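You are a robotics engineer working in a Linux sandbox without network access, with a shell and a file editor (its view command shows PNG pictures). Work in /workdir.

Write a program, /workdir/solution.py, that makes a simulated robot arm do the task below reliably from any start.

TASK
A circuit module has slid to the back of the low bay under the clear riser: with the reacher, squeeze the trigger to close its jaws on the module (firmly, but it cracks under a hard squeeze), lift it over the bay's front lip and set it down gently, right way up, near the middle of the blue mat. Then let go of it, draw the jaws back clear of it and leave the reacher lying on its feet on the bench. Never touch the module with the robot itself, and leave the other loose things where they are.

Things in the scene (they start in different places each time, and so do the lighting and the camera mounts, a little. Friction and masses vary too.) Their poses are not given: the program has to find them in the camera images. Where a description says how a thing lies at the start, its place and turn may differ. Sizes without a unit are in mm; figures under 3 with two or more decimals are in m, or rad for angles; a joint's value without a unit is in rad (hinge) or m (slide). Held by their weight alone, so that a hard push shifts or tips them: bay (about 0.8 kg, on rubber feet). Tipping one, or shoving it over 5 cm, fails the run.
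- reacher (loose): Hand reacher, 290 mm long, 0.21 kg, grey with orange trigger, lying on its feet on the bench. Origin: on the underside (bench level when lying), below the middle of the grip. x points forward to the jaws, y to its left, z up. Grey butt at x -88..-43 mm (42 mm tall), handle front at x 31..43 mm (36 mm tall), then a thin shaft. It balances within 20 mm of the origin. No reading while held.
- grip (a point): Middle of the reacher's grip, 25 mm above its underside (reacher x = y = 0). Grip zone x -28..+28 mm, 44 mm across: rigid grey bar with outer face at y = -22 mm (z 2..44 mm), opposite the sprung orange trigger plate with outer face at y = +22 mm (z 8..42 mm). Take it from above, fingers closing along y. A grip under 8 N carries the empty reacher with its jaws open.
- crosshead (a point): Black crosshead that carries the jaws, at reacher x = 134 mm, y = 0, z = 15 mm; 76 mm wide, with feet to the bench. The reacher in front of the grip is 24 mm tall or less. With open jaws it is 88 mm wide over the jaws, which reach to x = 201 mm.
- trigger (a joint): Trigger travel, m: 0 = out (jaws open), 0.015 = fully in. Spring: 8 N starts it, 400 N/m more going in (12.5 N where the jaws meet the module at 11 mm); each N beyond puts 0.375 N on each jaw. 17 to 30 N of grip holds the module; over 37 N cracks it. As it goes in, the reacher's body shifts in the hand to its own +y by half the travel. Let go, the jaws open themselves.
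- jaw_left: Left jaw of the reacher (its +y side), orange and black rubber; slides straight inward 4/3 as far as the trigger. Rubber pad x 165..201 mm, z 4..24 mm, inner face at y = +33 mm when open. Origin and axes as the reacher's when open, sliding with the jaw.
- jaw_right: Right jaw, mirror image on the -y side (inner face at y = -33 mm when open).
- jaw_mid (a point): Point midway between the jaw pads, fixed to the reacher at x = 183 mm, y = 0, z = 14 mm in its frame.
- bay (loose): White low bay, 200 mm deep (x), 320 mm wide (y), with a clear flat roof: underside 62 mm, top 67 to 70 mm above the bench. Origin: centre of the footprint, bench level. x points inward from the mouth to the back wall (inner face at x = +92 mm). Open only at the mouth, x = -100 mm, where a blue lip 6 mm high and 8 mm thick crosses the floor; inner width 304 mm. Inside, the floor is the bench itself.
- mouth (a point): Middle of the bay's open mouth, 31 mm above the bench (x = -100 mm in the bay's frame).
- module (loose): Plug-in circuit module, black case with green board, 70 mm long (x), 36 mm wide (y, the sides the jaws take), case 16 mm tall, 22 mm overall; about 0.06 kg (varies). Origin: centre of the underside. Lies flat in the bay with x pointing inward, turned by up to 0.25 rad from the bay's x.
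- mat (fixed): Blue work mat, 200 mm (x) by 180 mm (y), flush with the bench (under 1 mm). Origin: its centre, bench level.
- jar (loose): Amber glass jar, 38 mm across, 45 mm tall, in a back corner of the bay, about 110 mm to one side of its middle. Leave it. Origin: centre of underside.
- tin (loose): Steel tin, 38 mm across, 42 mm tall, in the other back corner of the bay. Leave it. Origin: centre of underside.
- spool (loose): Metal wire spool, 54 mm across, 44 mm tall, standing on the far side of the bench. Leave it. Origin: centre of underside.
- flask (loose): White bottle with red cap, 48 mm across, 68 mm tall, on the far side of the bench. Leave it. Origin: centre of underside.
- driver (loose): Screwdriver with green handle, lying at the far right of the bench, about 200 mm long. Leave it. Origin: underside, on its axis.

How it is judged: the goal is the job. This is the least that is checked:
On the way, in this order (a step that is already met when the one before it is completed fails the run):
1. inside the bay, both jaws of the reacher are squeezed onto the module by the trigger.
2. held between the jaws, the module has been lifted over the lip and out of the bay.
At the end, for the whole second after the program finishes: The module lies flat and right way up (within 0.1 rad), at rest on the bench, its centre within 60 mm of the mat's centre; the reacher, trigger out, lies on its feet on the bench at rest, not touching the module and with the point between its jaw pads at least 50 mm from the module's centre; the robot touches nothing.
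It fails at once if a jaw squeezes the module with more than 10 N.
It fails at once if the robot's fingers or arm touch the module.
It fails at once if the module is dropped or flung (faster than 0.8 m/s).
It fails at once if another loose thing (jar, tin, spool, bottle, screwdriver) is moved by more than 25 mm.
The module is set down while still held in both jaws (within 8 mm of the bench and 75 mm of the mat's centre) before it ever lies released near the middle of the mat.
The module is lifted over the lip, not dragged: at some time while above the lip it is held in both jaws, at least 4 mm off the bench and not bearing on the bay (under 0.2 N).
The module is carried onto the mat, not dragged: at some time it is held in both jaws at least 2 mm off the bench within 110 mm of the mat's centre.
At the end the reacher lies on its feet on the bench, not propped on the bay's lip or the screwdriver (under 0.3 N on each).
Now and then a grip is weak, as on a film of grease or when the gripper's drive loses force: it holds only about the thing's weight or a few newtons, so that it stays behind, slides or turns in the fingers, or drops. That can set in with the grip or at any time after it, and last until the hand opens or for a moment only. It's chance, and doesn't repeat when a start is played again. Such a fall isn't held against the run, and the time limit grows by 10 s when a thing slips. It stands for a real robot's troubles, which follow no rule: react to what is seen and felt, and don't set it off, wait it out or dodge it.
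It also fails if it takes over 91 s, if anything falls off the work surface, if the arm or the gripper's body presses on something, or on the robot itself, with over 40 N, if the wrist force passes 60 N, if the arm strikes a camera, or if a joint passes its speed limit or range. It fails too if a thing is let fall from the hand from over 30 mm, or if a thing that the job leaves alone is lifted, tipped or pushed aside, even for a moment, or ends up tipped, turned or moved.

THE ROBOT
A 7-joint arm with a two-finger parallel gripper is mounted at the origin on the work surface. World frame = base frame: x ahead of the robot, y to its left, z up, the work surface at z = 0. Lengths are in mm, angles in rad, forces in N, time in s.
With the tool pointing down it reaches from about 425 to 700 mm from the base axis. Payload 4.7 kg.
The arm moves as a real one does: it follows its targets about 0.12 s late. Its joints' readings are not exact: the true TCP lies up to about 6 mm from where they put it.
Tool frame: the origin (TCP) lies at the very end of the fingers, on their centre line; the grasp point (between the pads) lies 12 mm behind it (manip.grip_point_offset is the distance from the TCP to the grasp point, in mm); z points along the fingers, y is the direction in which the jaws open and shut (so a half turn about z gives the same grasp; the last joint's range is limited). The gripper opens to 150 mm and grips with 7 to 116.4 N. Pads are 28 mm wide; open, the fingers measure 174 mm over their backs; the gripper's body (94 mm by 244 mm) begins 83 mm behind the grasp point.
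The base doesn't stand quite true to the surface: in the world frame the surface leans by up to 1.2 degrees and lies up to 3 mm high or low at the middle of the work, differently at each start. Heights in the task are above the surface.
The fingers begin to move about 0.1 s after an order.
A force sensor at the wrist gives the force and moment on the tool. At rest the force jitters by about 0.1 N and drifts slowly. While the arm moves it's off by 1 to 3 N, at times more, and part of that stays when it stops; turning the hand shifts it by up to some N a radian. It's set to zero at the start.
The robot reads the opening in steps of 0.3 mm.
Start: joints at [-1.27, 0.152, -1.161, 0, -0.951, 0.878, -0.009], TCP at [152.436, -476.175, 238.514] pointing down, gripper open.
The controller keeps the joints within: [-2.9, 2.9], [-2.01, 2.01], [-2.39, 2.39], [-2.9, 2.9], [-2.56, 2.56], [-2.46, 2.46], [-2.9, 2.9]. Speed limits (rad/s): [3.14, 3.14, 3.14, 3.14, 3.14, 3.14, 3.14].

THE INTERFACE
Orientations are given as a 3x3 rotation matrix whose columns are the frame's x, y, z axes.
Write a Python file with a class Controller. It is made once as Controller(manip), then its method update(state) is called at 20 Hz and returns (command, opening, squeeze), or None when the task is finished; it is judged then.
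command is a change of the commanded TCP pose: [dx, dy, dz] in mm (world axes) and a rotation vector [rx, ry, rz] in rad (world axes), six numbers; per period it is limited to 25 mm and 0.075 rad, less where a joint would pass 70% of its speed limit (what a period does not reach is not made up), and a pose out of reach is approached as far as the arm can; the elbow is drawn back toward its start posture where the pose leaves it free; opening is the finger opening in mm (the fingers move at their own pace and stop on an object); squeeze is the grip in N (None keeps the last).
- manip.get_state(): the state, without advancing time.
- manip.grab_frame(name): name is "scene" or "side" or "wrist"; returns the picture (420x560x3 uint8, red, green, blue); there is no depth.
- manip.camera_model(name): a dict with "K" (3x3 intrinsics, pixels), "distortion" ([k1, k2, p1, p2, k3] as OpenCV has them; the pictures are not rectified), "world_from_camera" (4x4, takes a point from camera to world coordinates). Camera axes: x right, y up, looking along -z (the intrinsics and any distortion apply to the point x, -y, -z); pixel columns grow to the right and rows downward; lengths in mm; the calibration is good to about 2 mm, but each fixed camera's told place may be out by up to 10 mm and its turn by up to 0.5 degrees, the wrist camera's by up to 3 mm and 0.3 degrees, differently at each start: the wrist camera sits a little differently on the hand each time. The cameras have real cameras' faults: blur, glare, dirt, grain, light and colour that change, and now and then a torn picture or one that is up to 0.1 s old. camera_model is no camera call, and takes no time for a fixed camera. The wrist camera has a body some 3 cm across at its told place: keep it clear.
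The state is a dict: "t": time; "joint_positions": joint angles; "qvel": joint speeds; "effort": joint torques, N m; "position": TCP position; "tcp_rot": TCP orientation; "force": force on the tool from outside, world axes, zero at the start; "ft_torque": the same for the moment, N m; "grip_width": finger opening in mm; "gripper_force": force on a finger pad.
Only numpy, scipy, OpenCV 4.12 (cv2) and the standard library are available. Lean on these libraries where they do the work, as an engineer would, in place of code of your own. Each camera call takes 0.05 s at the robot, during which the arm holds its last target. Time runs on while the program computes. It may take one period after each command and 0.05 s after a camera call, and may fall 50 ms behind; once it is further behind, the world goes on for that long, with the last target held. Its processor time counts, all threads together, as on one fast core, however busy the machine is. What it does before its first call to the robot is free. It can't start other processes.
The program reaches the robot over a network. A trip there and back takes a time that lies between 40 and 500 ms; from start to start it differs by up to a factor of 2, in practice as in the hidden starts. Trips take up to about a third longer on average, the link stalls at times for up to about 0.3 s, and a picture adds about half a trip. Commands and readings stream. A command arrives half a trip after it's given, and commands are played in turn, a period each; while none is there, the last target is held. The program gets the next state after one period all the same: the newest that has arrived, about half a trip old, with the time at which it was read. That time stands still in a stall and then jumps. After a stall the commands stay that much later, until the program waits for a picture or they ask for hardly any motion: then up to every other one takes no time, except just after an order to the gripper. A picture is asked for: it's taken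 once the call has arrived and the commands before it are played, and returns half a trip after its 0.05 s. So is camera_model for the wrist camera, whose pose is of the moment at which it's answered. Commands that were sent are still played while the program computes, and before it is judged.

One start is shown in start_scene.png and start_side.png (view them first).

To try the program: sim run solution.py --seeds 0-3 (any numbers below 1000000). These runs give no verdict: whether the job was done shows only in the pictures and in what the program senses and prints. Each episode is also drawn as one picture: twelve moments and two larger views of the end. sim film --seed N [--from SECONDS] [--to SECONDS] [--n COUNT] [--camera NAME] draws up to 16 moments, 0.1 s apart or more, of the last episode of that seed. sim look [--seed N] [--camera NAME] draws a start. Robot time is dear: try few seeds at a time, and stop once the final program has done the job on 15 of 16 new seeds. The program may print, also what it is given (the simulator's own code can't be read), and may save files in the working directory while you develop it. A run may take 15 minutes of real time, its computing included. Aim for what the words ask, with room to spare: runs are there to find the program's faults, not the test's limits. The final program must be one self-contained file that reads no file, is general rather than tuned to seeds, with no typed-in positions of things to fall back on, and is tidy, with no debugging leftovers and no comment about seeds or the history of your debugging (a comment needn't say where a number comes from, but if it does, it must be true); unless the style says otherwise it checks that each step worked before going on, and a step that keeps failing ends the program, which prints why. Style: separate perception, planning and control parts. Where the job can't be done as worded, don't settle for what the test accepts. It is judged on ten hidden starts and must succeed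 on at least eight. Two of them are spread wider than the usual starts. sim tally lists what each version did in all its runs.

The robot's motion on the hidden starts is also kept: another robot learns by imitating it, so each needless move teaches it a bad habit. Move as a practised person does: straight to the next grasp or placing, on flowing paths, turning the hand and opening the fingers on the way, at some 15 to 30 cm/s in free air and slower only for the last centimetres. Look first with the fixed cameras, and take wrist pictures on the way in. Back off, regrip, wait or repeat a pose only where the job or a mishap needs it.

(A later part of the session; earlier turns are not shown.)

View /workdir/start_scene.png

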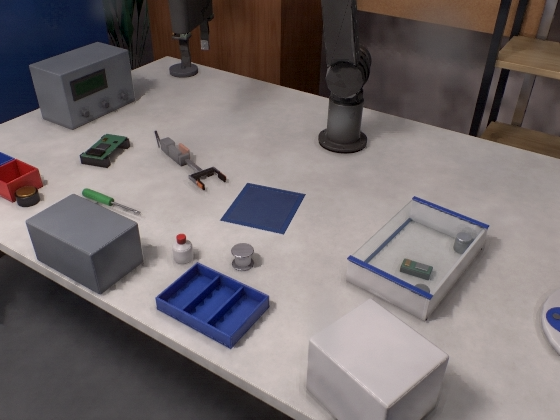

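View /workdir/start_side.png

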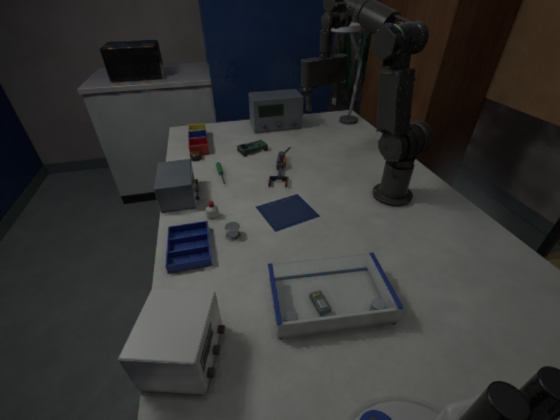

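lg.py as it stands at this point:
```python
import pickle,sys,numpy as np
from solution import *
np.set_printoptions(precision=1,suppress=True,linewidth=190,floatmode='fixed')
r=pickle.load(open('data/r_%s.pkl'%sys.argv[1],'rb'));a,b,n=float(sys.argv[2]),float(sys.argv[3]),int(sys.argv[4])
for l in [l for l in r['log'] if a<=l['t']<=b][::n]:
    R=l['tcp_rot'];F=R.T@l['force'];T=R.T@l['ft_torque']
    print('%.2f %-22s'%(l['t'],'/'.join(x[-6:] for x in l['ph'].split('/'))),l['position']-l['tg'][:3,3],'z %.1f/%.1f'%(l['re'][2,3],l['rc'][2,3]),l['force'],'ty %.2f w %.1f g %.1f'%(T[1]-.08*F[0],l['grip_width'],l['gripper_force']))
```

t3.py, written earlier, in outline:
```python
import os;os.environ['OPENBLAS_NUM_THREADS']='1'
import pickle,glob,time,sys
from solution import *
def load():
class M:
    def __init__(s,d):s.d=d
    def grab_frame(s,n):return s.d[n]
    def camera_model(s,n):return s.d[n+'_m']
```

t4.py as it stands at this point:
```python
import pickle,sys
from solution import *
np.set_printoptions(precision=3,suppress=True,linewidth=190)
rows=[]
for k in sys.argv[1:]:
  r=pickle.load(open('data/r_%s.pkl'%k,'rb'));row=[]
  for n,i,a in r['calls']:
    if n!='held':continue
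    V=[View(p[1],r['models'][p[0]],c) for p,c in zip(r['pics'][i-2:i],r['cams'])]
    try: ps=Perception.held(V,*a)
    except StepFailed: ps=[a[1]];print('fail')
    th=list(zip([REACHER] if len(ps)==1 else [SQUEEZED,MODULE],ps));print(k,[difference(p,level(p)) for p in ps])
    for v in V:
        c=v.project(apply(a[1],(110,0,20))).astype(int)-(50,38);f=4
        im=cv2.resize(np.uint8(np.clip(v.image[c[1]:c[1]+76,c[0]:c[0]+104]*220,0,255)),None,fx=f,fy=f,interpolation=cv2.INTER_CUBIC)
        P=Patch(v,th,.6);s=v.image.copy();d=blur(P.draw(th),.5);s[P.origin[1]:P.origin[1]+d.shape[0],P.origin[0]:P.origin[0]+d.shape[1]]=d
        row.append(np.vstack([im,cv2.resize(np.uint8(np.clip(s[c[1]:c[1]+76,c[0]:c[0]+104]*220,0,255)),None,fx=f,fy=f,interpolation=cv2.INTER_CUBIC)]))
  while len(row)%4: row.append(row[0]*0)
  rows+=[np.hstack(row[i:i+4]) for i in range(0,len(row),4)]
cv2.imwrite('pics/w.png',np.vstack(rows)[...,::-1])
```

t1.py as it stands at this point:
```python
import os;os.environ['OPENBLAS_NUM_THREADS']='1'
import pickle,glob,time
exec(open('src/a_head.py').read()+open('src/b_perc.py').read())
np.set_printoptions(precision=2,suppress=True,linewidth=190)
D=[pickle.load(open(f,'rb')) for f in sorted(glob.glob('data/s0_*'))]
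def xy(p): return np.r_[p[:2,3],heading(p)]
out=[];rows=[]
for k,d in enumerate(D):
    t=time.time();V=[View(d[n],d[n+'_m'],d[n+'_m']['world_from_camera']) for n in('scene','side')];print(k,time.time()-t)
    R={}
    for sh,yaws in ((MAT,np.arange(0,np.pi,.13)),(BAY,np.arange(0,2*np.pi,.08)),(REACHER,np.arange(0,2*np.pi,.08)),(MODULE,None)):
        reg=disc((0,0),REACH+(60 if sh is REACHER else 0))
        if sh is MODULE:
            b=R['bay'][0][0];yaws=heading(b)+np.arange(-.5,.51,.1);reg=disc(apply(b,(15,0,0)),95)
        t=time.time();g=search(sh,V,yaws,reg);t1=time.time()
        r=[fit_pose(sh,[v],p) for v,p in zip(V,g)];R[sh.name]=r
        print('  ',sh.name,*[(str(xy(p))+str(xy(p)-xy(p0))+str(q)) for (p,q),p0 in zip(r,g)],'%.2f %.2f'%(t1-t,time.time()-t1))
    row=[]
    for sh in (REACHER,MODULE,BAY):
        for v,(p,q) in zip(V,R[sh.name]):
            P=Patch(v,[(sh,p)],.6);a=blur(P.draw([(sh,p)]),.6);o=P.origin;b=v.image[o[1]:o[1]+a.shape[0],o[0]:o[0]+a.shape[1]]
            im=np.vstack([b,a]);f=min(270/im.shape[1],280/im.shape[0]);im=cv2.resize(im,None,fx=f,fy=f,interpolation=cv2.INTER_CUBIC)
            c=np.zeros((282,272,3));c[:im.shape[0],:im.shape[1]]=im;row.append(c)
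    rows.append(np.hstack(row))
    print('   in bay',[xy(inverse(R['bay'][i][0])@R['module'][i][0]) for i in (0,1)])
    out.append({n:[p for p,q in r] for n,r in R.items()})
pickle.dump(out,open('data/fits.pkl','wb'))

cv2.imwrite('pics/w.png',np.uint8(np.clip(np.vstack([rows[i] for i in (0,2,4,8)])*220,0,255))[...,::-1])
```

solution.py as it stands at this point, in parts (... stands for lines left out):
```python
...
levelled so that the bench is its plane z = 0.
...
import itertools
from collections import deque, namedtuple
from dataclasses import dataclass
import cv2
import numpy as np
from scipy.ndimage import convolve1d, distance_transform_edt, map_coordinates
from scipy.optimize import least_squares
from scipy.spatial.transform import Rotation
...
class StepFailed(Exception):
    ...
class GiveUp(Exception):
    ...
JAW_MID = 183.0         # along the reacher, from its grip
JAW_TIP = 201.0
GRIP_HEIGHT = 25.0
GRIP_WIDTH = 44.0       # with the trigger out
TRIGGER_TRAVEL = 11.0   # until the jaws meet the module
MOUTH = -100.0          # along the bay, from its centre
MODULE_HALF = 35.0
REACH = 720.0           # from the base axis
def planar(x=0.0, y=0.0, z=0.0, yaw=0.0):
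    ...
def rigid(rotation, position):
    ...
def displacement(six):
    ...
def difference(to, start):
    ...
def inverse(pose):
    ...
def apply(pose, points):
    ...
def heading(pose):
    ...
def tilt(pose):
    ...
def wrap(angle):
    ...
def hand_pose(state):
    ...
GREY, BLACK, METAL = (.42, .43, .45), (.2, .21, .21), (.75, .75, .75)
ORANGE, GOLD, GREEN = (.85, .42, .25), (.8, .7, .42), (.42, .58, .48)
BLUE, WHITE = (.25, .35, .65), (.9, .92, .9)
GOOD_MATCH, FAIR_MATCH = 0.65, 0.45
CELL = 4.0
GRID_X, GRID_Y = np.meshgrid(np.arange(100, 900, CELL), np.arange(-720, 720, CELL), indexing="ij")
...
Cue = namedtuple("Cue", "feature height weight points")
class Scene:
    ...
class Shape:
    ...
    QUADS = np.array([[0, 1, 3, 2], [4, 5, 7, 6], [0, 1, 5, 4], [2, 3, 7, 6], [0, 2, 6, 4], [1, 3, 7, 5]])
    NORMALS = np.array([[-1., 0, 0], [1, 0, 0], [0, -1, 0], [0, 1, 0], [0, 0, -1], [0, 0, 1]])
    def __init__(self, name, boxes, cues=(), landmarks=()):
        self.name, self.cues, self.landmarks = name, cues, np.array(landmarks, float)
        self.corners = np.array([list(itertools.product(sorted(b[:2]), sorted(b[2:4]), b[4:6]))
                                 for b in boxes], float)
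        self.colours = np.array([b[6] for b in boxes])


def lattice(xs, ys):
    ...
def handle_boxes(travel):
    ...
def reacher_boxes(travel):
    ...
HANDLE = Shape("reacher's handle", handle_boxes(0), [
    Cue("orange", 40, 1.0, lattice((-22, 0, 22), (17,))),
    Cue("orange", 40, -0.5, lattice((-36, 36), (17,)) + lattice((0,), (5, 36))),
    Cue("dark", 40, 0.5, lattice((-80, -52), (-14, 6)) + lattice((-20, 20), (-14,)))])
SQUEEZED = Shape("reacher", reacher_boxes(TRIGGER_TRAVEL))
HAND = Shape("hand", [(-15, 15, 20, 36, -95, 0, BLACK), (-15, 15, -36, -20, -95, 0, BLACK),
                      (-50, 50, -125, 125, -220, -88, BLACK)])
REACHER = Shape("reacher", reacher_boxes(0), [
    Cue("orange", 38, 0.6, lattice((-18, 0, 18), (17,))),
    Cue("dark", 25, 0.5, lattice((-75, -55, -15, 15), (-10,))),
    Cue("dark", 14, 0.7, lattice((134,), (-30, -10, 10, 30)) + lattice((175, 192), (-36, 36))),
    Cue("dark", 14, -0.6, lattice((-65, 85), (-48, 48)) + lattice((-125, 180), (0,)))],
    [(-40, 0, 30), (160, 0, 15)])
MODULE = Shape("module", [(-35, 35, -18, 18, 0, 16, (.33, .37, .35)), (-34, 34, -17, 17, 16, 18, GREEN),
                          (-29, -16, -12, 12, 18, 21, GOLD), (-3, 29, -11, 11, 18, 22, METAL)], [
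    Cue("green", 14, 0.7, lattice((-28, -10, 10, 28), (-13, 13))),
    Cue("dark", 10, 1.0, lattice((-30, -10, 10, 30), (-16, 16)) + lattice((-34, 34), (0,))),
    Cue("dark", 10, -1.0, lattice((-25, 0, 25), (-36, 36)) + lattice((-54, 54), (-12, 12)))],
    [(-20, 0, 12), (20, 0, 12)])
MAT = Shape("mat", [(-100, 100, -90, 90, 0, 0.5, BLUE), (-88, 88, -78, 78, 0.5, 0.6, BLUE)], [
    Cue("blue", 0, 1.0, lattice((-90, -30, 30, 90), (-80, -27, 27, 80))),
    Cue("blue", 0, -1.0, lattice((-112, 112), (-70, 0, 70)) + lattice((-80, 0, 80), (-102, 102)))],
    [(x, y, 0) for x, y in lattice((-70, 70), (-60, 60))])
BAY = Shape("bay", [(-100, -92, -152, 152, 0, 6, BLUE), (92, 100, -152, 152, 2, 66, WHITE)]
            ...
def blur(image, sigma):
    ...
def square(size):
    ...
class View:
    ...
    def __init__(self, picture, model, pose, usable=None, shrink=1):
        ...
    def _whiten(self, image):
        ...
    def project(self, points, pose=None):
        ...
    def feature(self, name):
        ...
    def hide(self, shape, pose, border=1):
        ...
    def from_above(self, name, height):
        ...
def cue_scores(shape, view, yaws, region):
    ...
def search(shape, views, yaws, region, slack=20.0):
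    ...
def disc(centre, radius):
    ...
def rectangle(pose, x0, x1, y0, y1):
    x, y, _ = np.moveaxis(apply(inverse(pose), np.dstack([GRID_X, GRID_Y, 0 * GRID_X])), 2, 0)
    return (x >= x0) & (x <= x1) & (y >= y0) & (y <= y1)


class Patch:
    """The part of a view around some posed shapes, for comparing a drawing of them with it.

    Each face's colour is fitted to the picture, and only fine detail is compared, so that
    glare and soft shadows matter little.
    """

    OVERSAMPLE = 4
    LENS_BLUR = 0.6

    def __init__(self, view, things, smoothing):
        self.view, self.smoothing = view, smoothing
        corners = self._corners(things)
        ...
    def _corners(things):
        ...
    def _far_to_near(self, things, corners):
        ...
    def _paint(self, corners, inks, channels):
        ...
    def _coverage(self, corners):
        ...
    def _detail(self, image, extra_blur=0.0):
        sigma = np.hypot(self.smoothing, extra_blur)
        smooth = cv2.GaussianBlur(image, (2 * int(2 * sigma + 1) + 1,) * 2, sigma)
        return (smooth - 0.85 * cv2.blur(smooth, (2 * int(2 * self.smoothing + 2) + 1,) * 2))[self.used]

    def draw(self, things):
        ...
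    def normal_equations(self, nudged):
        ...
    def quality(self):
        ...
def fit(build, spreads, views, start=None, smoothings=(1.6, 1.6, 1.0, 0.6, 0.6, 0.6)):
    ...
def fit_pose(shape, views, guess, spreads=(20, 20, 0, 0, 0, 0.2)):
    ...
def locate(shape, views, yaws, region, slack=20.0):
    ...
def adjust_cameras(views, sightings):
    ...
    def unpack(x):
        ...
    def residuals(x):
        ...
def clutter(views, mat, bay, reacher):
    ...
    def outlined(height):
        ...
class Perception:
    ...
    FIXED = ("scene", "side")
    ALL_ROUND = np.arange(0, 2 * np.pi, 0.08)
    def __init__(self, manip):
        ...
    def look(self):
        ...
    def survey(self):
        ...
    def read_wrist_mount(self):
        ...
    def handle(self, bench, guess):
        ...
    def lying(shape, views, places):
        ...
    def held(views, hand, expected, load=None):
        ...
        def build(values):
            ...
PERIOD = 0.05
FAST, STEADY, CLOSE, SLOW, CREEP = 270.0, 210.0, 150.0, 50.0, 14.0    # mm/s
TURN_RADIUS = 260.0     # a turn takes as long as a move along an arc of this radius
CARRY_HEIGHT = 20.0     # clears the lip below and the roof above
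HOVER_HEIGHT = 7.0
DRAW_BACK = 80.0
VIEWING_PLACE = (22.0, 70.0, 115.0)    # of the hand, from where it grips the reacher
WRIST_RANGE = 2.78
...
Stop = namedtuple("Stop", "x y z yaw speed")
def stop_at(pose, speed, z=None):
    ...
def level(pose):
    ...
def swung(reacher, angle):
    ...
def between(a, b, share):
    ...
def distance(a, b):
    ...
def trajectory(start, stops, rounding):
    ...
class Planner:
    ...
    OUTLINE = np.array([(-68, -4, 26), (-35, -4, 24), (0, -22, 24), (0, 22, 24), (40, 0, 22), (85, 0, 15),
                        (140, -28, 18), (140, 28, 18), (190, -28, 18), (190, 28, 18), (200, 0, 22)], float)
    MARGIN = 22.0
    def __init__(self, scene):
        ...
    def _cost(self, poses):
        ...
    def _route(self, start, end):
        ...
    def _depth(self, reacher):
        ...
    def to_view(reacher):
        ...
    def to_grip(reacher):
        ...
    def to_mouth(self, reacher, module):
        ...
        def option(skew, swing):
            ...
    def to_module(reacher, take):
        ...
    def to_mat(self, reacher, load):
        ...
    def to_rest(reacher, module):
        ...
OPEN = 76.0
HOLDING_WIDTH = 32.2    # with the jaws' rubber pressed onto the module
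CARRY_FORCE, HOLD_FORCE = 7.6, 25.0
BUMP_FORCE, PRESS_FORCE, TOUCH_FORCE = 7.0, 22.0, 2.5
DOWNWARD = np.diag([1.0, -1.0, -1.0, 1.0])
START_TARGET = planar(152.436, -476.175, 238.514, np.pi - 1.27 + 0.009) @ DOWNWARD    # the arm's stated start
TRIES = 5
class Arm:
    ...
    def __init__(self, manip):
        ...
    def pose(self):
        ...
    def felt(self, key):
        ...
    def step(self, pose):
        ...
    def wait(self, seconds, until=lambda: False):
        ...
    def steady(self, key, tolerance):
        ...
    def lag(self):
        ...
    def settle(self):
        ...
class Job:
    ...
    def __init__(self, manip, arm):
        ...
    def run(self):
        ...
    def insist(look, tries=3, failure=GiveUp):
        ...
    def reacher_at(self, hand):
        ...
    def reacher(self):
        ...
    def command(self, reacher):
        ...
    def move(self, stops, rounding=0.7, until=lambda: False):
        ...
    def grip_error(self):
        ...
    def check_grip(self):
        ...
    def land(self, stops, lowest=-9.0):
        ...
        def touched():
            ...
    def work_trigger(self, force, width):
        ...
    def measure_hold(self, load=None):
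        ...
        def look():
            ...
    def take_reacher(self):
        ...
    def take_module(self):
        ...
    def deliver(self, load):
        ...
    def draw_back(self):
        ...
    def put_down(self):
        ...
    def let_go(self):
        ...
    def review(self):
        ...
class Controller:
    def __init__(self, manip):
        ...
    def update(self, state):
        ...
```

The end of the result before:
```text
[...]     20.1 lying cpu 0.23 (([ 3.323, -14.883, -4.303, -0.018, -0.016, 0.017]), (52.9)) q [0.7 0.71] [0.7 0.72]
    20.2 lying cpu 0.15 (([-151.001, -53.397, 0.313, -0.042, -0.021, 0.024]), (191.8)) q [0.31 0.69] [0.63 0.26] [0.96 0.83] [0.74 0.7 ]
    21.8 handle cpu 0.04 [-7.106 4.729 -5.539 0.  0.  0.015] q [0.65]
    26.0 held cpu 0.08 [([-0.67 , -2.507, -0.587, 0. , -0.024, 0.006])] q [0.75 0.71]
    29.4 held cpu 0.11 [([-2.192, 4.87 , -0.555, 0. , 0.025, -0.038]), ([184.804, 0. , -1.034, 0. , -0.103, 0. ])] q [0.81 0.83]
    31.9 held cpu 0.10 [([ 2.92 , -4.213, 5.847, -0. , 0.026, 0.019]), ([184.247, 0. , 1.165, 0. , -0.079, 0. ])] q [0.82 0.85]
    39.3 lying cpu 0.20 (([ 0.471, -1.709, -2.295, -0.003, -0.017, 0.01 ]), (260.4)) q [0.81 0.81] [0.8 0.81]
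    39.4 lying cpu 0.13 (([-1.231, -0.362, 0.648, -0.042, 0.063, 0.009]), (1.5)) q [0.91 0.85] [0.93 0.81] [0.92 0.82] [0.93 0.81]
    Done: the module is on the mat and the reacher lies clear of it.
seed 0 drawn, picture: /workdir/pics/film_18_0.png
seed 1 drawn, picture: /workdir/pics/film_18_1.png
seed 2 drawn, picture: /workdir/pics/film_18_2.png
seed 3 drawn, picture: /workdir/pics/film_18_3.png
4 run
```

```bash
cd /workdir; cat > t5.py <<'E'
import pickle,sys
import solution
from solution import *
np.set_printoptions(precision=2,suppress=True,linewidth=190)
L,P=pickle.load(open('data/p1.pkl','rb'));MOUNT=inverse(hand_pose(P[4][3]))@P[4][2]['world_from_camera']
o=[]
for k in sys.argv[1:]:
  r=pickle.load(open('data/r_%s.pkl'%k,'rb'))
  for n,i,a in r['calls']:
    if n!='handle':continue
    _,im,st=r['pics'][i-1]
    class M:
        grab_frame=lambda s,n:im
        get_state=lambda s:st
        camera_model=lambda s,n:r['models'][n]
    e=Perception(M());e.mount=MOUNT;e.models=r['models']
    f=solution.fit;Q=[]
    def g(*a,**k): x=f(*a,**k);Q.append(x[1][0]);return x
    solution.fit=g
    try:p=e.handle(*a)
    except StepFailed: p=a[1];print('FAIL')
    solution.fit=f
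    print(k,difference(inverse(a[1])@p,np.eye(4)),np.array(Q),'qv %.3f'%abs(st['qvel']).max())
    v=View(im,r['models']['wrist'],inverse(a[0])@hand_pose(st)@MOUNT);I=np.uint8(np.clip(v.image*200,0,255))
    for pp,c in((a[1],(255,0,0)),(p,(0,255,0))):
        for b in v.project(apply(pp,HANDLE.corners))[[0,2,3,4]]: cv2.polylines(I,[np.int32(b[Shape.QUADS[5]].round())],True,c)
    o.append(I[40:320,60:380])
while len(o)%4:o.append(o[0]*0)
cv2.imwrite('pics/w.png',np.vstack([np.hstack(o[i:i+4]) for i in range(0,len(o),4)])[...,::-1])
E
python3 t5.py 70377 88508 84984 71027; python3 lg.py 71027 13 18.5 3; echo; python3 lg.py 84984 16.5 20 3
```

View /workdir/pics/w.png

```text
70377 [-16.73   3.58  -1.92   0.     0.     0.02] [0.58] qv 0.005
70377 [-11.52   2.18   2.98  -0.    -0.     0.  ] [0.58] qv 0.002
88508 [-5.65 15.11 -0.55  0.    0.    0.  ] [0.79] qv 0.017
84984 [-21.04  26.67  -3.9    0.     0.    -0.01] [0.76] qv 0.014
84984 [-24.67  13.33  10.48   0.     0.     0.02] [0.83] qv 0.001
71027 [-0.47 11.29 -5.8   0.    0.    0.  ] [0.62] qv 0.002
71027 [-7.07  4.77 -5.72  0.    0.    0.02] [0.64] qv 0.002
13.05 module/move            [  0.1  -0.1 -14.6] z 1.5/16.2 [ 0.6 -0.4  0.6] ty 0.19 w 32.2 g 24.8
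13.18 module/move            [ -0.6  -0.5 -17.9] z 1.9/19.7 [ 2.3  0.6 -0.8] ty 0.24 w 32.2 g 24.8
13.35 module/e_hold/settle/wait [-3.2 -2.1 -9.5] z 10.6/20.0 [-0.1 -1.3  0.9] ty 0.05 w 32.2 g 24.8
13.50 module/e_hold/settle/wait [ 0.1 -0.2 -2.2] z 17.8/20.0 [1.0 0.2 0.2] ty -0.02 w 32.2 g 24.8
14.35 eliver/move            [-0.1  0.9 -0.0] z 21.0/21.0 [ 0.6 -0.6 -0.5] ty 0.02 w 32.2 g 24.8
14.49 eliver/move            [-1.6  7.7  0.1] z 21.1/21.0 [ 0.7 -0.3 -0.9] ty 0.00 w 32.2 g 24.8
14.66 eliver/move            [-4.7 25.8  2.2] z 23.2/20.9 [ 0.0 -0.6 -0.8] ty 0.03 w 32.2 g 24.8
14.82 eliver/move            [-8.7 50.2  3.3] z 24.2/20.7 [-1.7  4.0  0.2] ty 0.15 w 32.2 g 24.8
14.93 eliver/move            [-13.0  66.8   1.9] z 22.6/20.5 [-0.5  0.1 -0.2] ty 0.04 w 32.2 g 24.8
14.93 eliver/move            [-19.7  97.6   2.0] z 22.6/20.3 [-0.5  0.1 -0.2] ty 0.04 w 32.2 g 24.8
15.26 eliver/move            [-14.7  75.5   1.6] z 21.9/20.1 [-0.2 -1.1 -0.0] ty -0.13 w 32.2 g 24.8
15.42 t_down/settle/wait     [-15.7  76.7   1.3] z 21.6/20.1 [ 1.1  1.5 -0.8] ty -0.29 w 32.2 g 24.8
15.57 t_down/settle/wait     [-7.9 41.2  1.1] z 21.3/20.1 [ 1.4 -2.9 -0.6] ty -0.16 w 32.2 g 24.8
15.72 t_down/settle/wait     [-3.1 11.4  1.2] z 21.3/20.1 [ 1.3 -0.9 -0.1] ty -0.07 w 32.2 g 24.8
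15.87 t_down/settle/wait     [-1.6 -4.0  0.9] z 20.9/20.1 [ 1.1 -2.2 -0.9] ty -0.23 w 32.2 g 24.8
15.99 t_down/land/move       [-2.6  0.9 -0.2] z 19.8/20.1 [ 0.8 -0.9 -0.8] ty 0.01 w 32.2 g 24.8
16.15 t_down/land/move       [-2.6  3.7 -0.6] z 18.9/19.5 [ 0.3 -0.4 -0.8] ty -0.07 w 32.2 g 24.8
16.30 t_down/land/move       [-0.9  3.2  2.3] z 19.5/17.2 [ 0.7 -0.5  0.1] ty -0.06 w 32.2 g 24.8
16.45 t_down/land/move       [-0.2  2.1  6.8] z 19.5/12.7 [ 0.5 -0.5 -0.3] ty -0.09 w 32.2 g 24.8
16.59 t_down/land/move       [ 0.3  1.4 10.8] z 18.8/8.0 [ 0.4 -0.4 -0.2] ty -0.10 w 32.2 g 24.8
16.76 t_down/land/move       [ 2.2  1.2 12.3] z 16.8/4.6 [ 0.6 -0.8  0.1] ty -0.07 w 32.2 g 24.8
16.89 t_down/land/move       [2.8 0.6 9.7] z 12.1/2.4 [ 0.2 -0.1 -0.9] ty -0.13 w 32.2 g 24.8
17.06 t_down/land/move       [0.9 0.2 5.4] z 6.3/0.9 [ 0.7 -0.1 -0.2] ty -0.11 w 32.2 g 24.8
17.22 t_down/land/move       [0.3 0.1 3.0] z 3.2/0.2 [ 0.7 -0.5 -0.4] ty -0.08 w 32.2 g 24.8
17.37 t_down/land/move       [0.2 0.0 1.4] z 1.4/0.0 [ 0.6 -0.7 -0.6] ty -0.06 w 32.2 g 24.8
17.52 let_go/wait            [ 0.1 -0.0  0.4] z 0.4/-0.0 [ 0.6 -0.3 -0.6] ty -0.09 w 32.2 g 24.8
17.63 let_go/wait            [ 0.1 -0.0  0.1] z 0.1/-0.0 [ 0.7 -0.5 -0.4] ty -0.08 w 32.2 g 24.8
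17.78 let_go/wait            [ 0.1 -0.0  0.0] z 0.0/-0.0 [ 0.6 -0.4 -0.4] ty -0.09 w 32.2 g 24.8
17.96 let_go/wait            [0.5 0.1 0.4] z 0.4/-0.0 [ 0.9 -0.3  3.0] ty 0.02 w 59.6 g 0.0
18.11 let_go/move            [ 0.5  0.0 -0.6] z 0.3/0.9 [ 0.3 -0.7  2.7] ty 0.03 w 75.2 g 0.0
18.27 let_go/move            [ 0.5  0.0 -7.5] z 0.3/7.8 [ 0.6 -0.3  2.5] ty 0.00 w 75.8 g 0.0
18.41 let_go/move            [  0.6  -0.1 -25.1] z 0.3/25.4 [ 0.6 -0.5  2.6] ty 0.02 w 76.1 g 0.0

16.54 eliver/land/move       [0.3 0.7 0.0] z 20.9/20.9 [ 0.1 -0.8  0.1] ty -0.02 w 31.9 g 25.0
16.69 eliver/land/move       [0.1 0.2 1.0] z 21.0/19.9 [ 0.1 -0.4  0.1] ty -0.03 w 31.9 g 25.0
16.79 eliver/land/move       [ 0.0 -0.1  4.2] z 21.0/16.7 [ 0.2 -0.5  0.1] ty -0.03 w 31.9 g 25.0
17.00 eliver/land/move       [-0.6 -0.8  8.7] z 20.5/11.8 [ 0.3 -0.8 -0.4] ty -0.03 w 31.9 g 25.0
17.15 eliver/land/move       [-0.7 -1.0 12.9] z 20.1/7.1 [-0.2 -0.3  0.1] ty -0.04 w 31.9 g 25.0
17.28 eliver/land/move       [ 0.8 -1.6 14.6] z 18.6/4.0 [ 0.1 -0.4  0.7] ty -0.06 w 31.9 g 25.0
17.43 eliver/land/move       [ 1.9 -1.3 11.2] z 13.0/1.8 [ 0.4 -0.4 -0.4] ty -0.05 w 31.9 g 25.0
17.57 eliver/land/move       [-0.1 -0.3  7.9] z 7.6/-0.3 [ 0.3 -0.1  0.1] ty -0.08 w 31.9 g 25.0
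17.73 eliver/land/move       [ 0.0 -0.2  6.4] z 4.0/-2.4 [ 0.1 -0.7 -0.1] ty -0.03 w 31.9 g 25.0
17.89 eliver/land/move       [-0.1 -0.1  5.9] z 1.5/-4.5 [ 0.0 -0.6  0.1] ty -0.04 w 31.9 g 25.0
18.03 eliver/land/move       [-0.0 -0.1  5.9] z -0.6/-6.5 [ 0.0 -0.8  0.5] ty -0.02 w 31.9 g 25.0
18.19 eliver/land            [ 0.2 -0.1 -1.0] z -0.0/1.0 [-0.9  0.5  9.9] ty -0.24 w 31.9 g 25.0
18.34 eliver/rigger/wait     [ 0.3 -0.1 -1.2] z -0.2/1.0 [-3.2  1.4 21.7] ty -0.22 w 32.2 g 25.0
18.49 eliver/rigger/wait     [ 0.4 -0.1 -1.3] z -0.3/1.0 [-5.6  2.4 31.6] ty -0.19 w 32.2 g 25.0
18.64 eliver/rigger/wait     [ 0.2 -0.1 -1.3] z -0.3/1.0 [-5.0  2.3 27.0] ty -0.15 w 32.5 g 18.5
18.80 eliver/rigger/wait     [ 0.2 -0.1 -1.4] z -0.4/1.0 [-5.0  2.0 24.9] ty -0.04 w 32.8 g 11.9
18.94 eliver/rigger/wait     [-0.2  0.1 -2.0] z -1.0/1.0 [-3.9  1.4 14.8] ty 0.02 w 39.6 g 7.7
18.97 eliver/rigger/wait     [ 0.0 -0.0 -2.0] z -1.0/1.0 [-2.6  0.8 14.6] ty -0.01 w 40.2 g 7.5
19.24 eliver/rigger/wait     [-0.1  0.0 -2.0] z -1.0/1.0 [-3.1  0.8 14.9] ty 0.04 w 40.8 g 7.6
19.39 eliver/rigger/wait     [-0.1  0.0 -2.0] z -1.0/1.0 [-3.1  0.9 14.9] ty 0.01 w 40.8 g 7.6
19.54 eliver/rigger/wait     [-0.1  0.0 -2.0] z -1.0/1.0 [-3.0  1.0 14.8] ty 0.01 w 40.8 g 7.6
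19.70 eliver/rigger/wait     [-0.1  0.0 -2.0] z -1.0/1.0 [-3.1  0.9 14.8] ty 0.03 w 40.8 g 7.6
19.85 eliver/rigger/wait     [-0.1 -0.0 -2.0] z -1.0/1.0 [-3.1  0.8 14.8] ty 0.03 w 40.8 g 7.6
19.99 eliver/rigger/wait     [-0.1 -0.0 -2.0] z -1.0/1.0 [-3.1  0.9 14.8] ty 0.02 w 40.8 g 7.6
```

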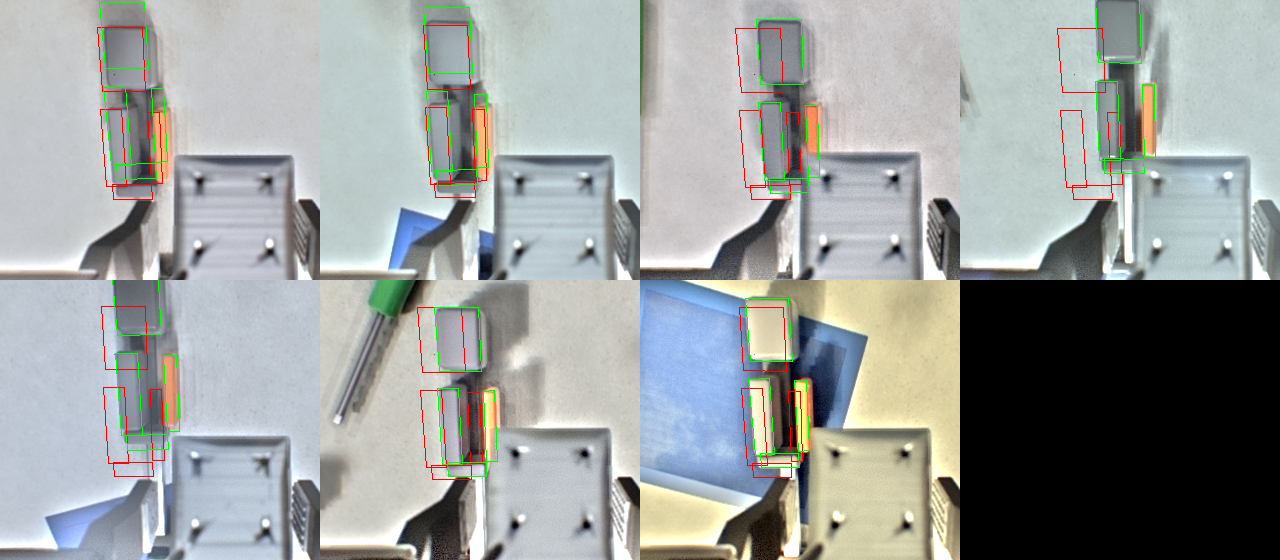

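```bash
cd /workdir; cat > t6.py <<'E'
import os;os.environ['OPENBLAS_NUM_THREADS']='1'
from multiprocessing import Pool
import t3,numpy as np
src=open('solution.py').read();D=t3.load()
def go(reps):
    s=src
    for a,b in reps: assert a in s,a;s=s.replace(a,b)
    g={'__name__':'t3'};exec(s,g);o=[]
    for k,d in D.items():
        e=g['Perception'](t3.M(d));b,sc=e.survey();V=e.look()
        p,q=g['fit_pose'](g['REACHER'],V,sc.reacher,(10,10,10,0,.1,.1));x=g['difference'](np.linalg.inv(sc.reacher)@p,np.eye(4))
        p,q2=g['fit_pose'](g['MODULE'],V,sc.module,(10,10,10,0,.1,.1));y=g['difference'](np.linalg.inv(sc.module)@p,np.eye(4))
        o.append([x[2],x[4]*100,x[2]-183*x[4],*q,y[2],y[4]*100,*q2])
    return np.mean(o,0).round(2),np.std(o,0).round(2)
def ins(d): return ("        self.colours = np.array([b[6]","        m=self.corners.mean(1,keepdims=True);self.corners-=np.sign(self.corners-m)*np.minimum(%f,abs(self.corners-m)*.4)\n        self.colours = np.array([b[6]"%d)
def lb(x): return ("LENS_BLUR = 0.6","LENS_BLUR = %f"%x)
dc=("0.85 * cv2.blur","1 * cv2.blur")
V={'0':[],'ins.5':[ins(.5)],'ins1':[ins(1)],'lb.9':[lb(.9)],'lb.3':[lb(.3)],'dc':[dc],'dc ins.6':[dc,ins(.6)],'os8':[("OVERSAMPLE = 4","OVERSAMPLE = 8")]}
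np.set_printoptions(linewidth=200,suppress=True)
for k,r in zip(V,Pool(4).map(go,V.values())):print(k,*r)
E
python3 t6.py; python3 t4.py 71027
```

View /workdir/pics/w.png

```text
0 [-2.16 -1.72  1.    0.84  0.88 -0.14 -4.73  0.85  0.88] [1.42 1.18 1.45 0.03 0.03 0.78 1.91 0.03 0.06]
ins.5 [-1.86 -1.36  0.63  0.87  0.89 -0.17 -2.17  0.91  0.89] [1.36 1.18 1.37 0.02 0.03 0.66 1.74 0.03 0.06]
ins1 [-1.56 -1.01  0.29  0.88  0.89 -0.7  -0.57  0.92  0.89] [1.45 1.13 1.28 0.02 0.03 1.02 1.46 0.03 0.06]
lb.9 [-2.26 -1.69  0.83  0.83  0.88 -0.25 -4.76  0.86  0.88] [1.39 1.21 1.6  0.02 0.03 0.84 2.01 0.03 0.06]
lb.3 [-2.33 -1.75  0.87  0.83  0.86 -0.23 -4.33  0.84  0.85] [1.51 1.15 1.3  0.03 0.03 0.91 1.98 0.03 0.07]
dc [-2.03 -1.63  0.95  0.78  0.85 -0.49 -4.21  0.78  0.84] [1.49 1.19 1.33 0.03 0.03 1.18 1.78 0.05 0.07]
dc ins.6 [-1.68 -1.31  0.72  0.83  0.87 -0.68 -1.76  0.87  0.86] [1.39 1.16 1.11 0.03 0.03 0.93 1.34 0.05 0.07]
os8 [-2.2  -1.62  0.77  0.84  0.88 -0.3  -4.11  0.87  0.88] [1.45 1.18 1.39 0.03 0.03 0.87 1.97 0.03 0.07]
71027 [array([ 0.   ,  0.   , 12.819,  0.043, -0.008, -0.   ])]
71027 [array([ 0.   ,  0.   , 20.934, -0.042,  0.006,  0.   ]), array([ 0.   ,  0.   , 15.124, -0.017,  0.002,  0.   ])]
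71027 [array([ 0.   ,  0.   , 19.711,  0.024, -0.003, -0.   ])]
71027 [array([ 0.   ,  0.   , 19.422, -0.026,  0.003,  0.   ]), array([ 0.   ,  0.   , 13.626,  0.076, -0.012, -0.   ])]
71027 [array([ 0.   ,  0.   , 23.824, -0.023,  0.003, -0.   ]), array([ 0.   ,  0.   , 20.723,  0.056, -0.007,  0.   ])]
```

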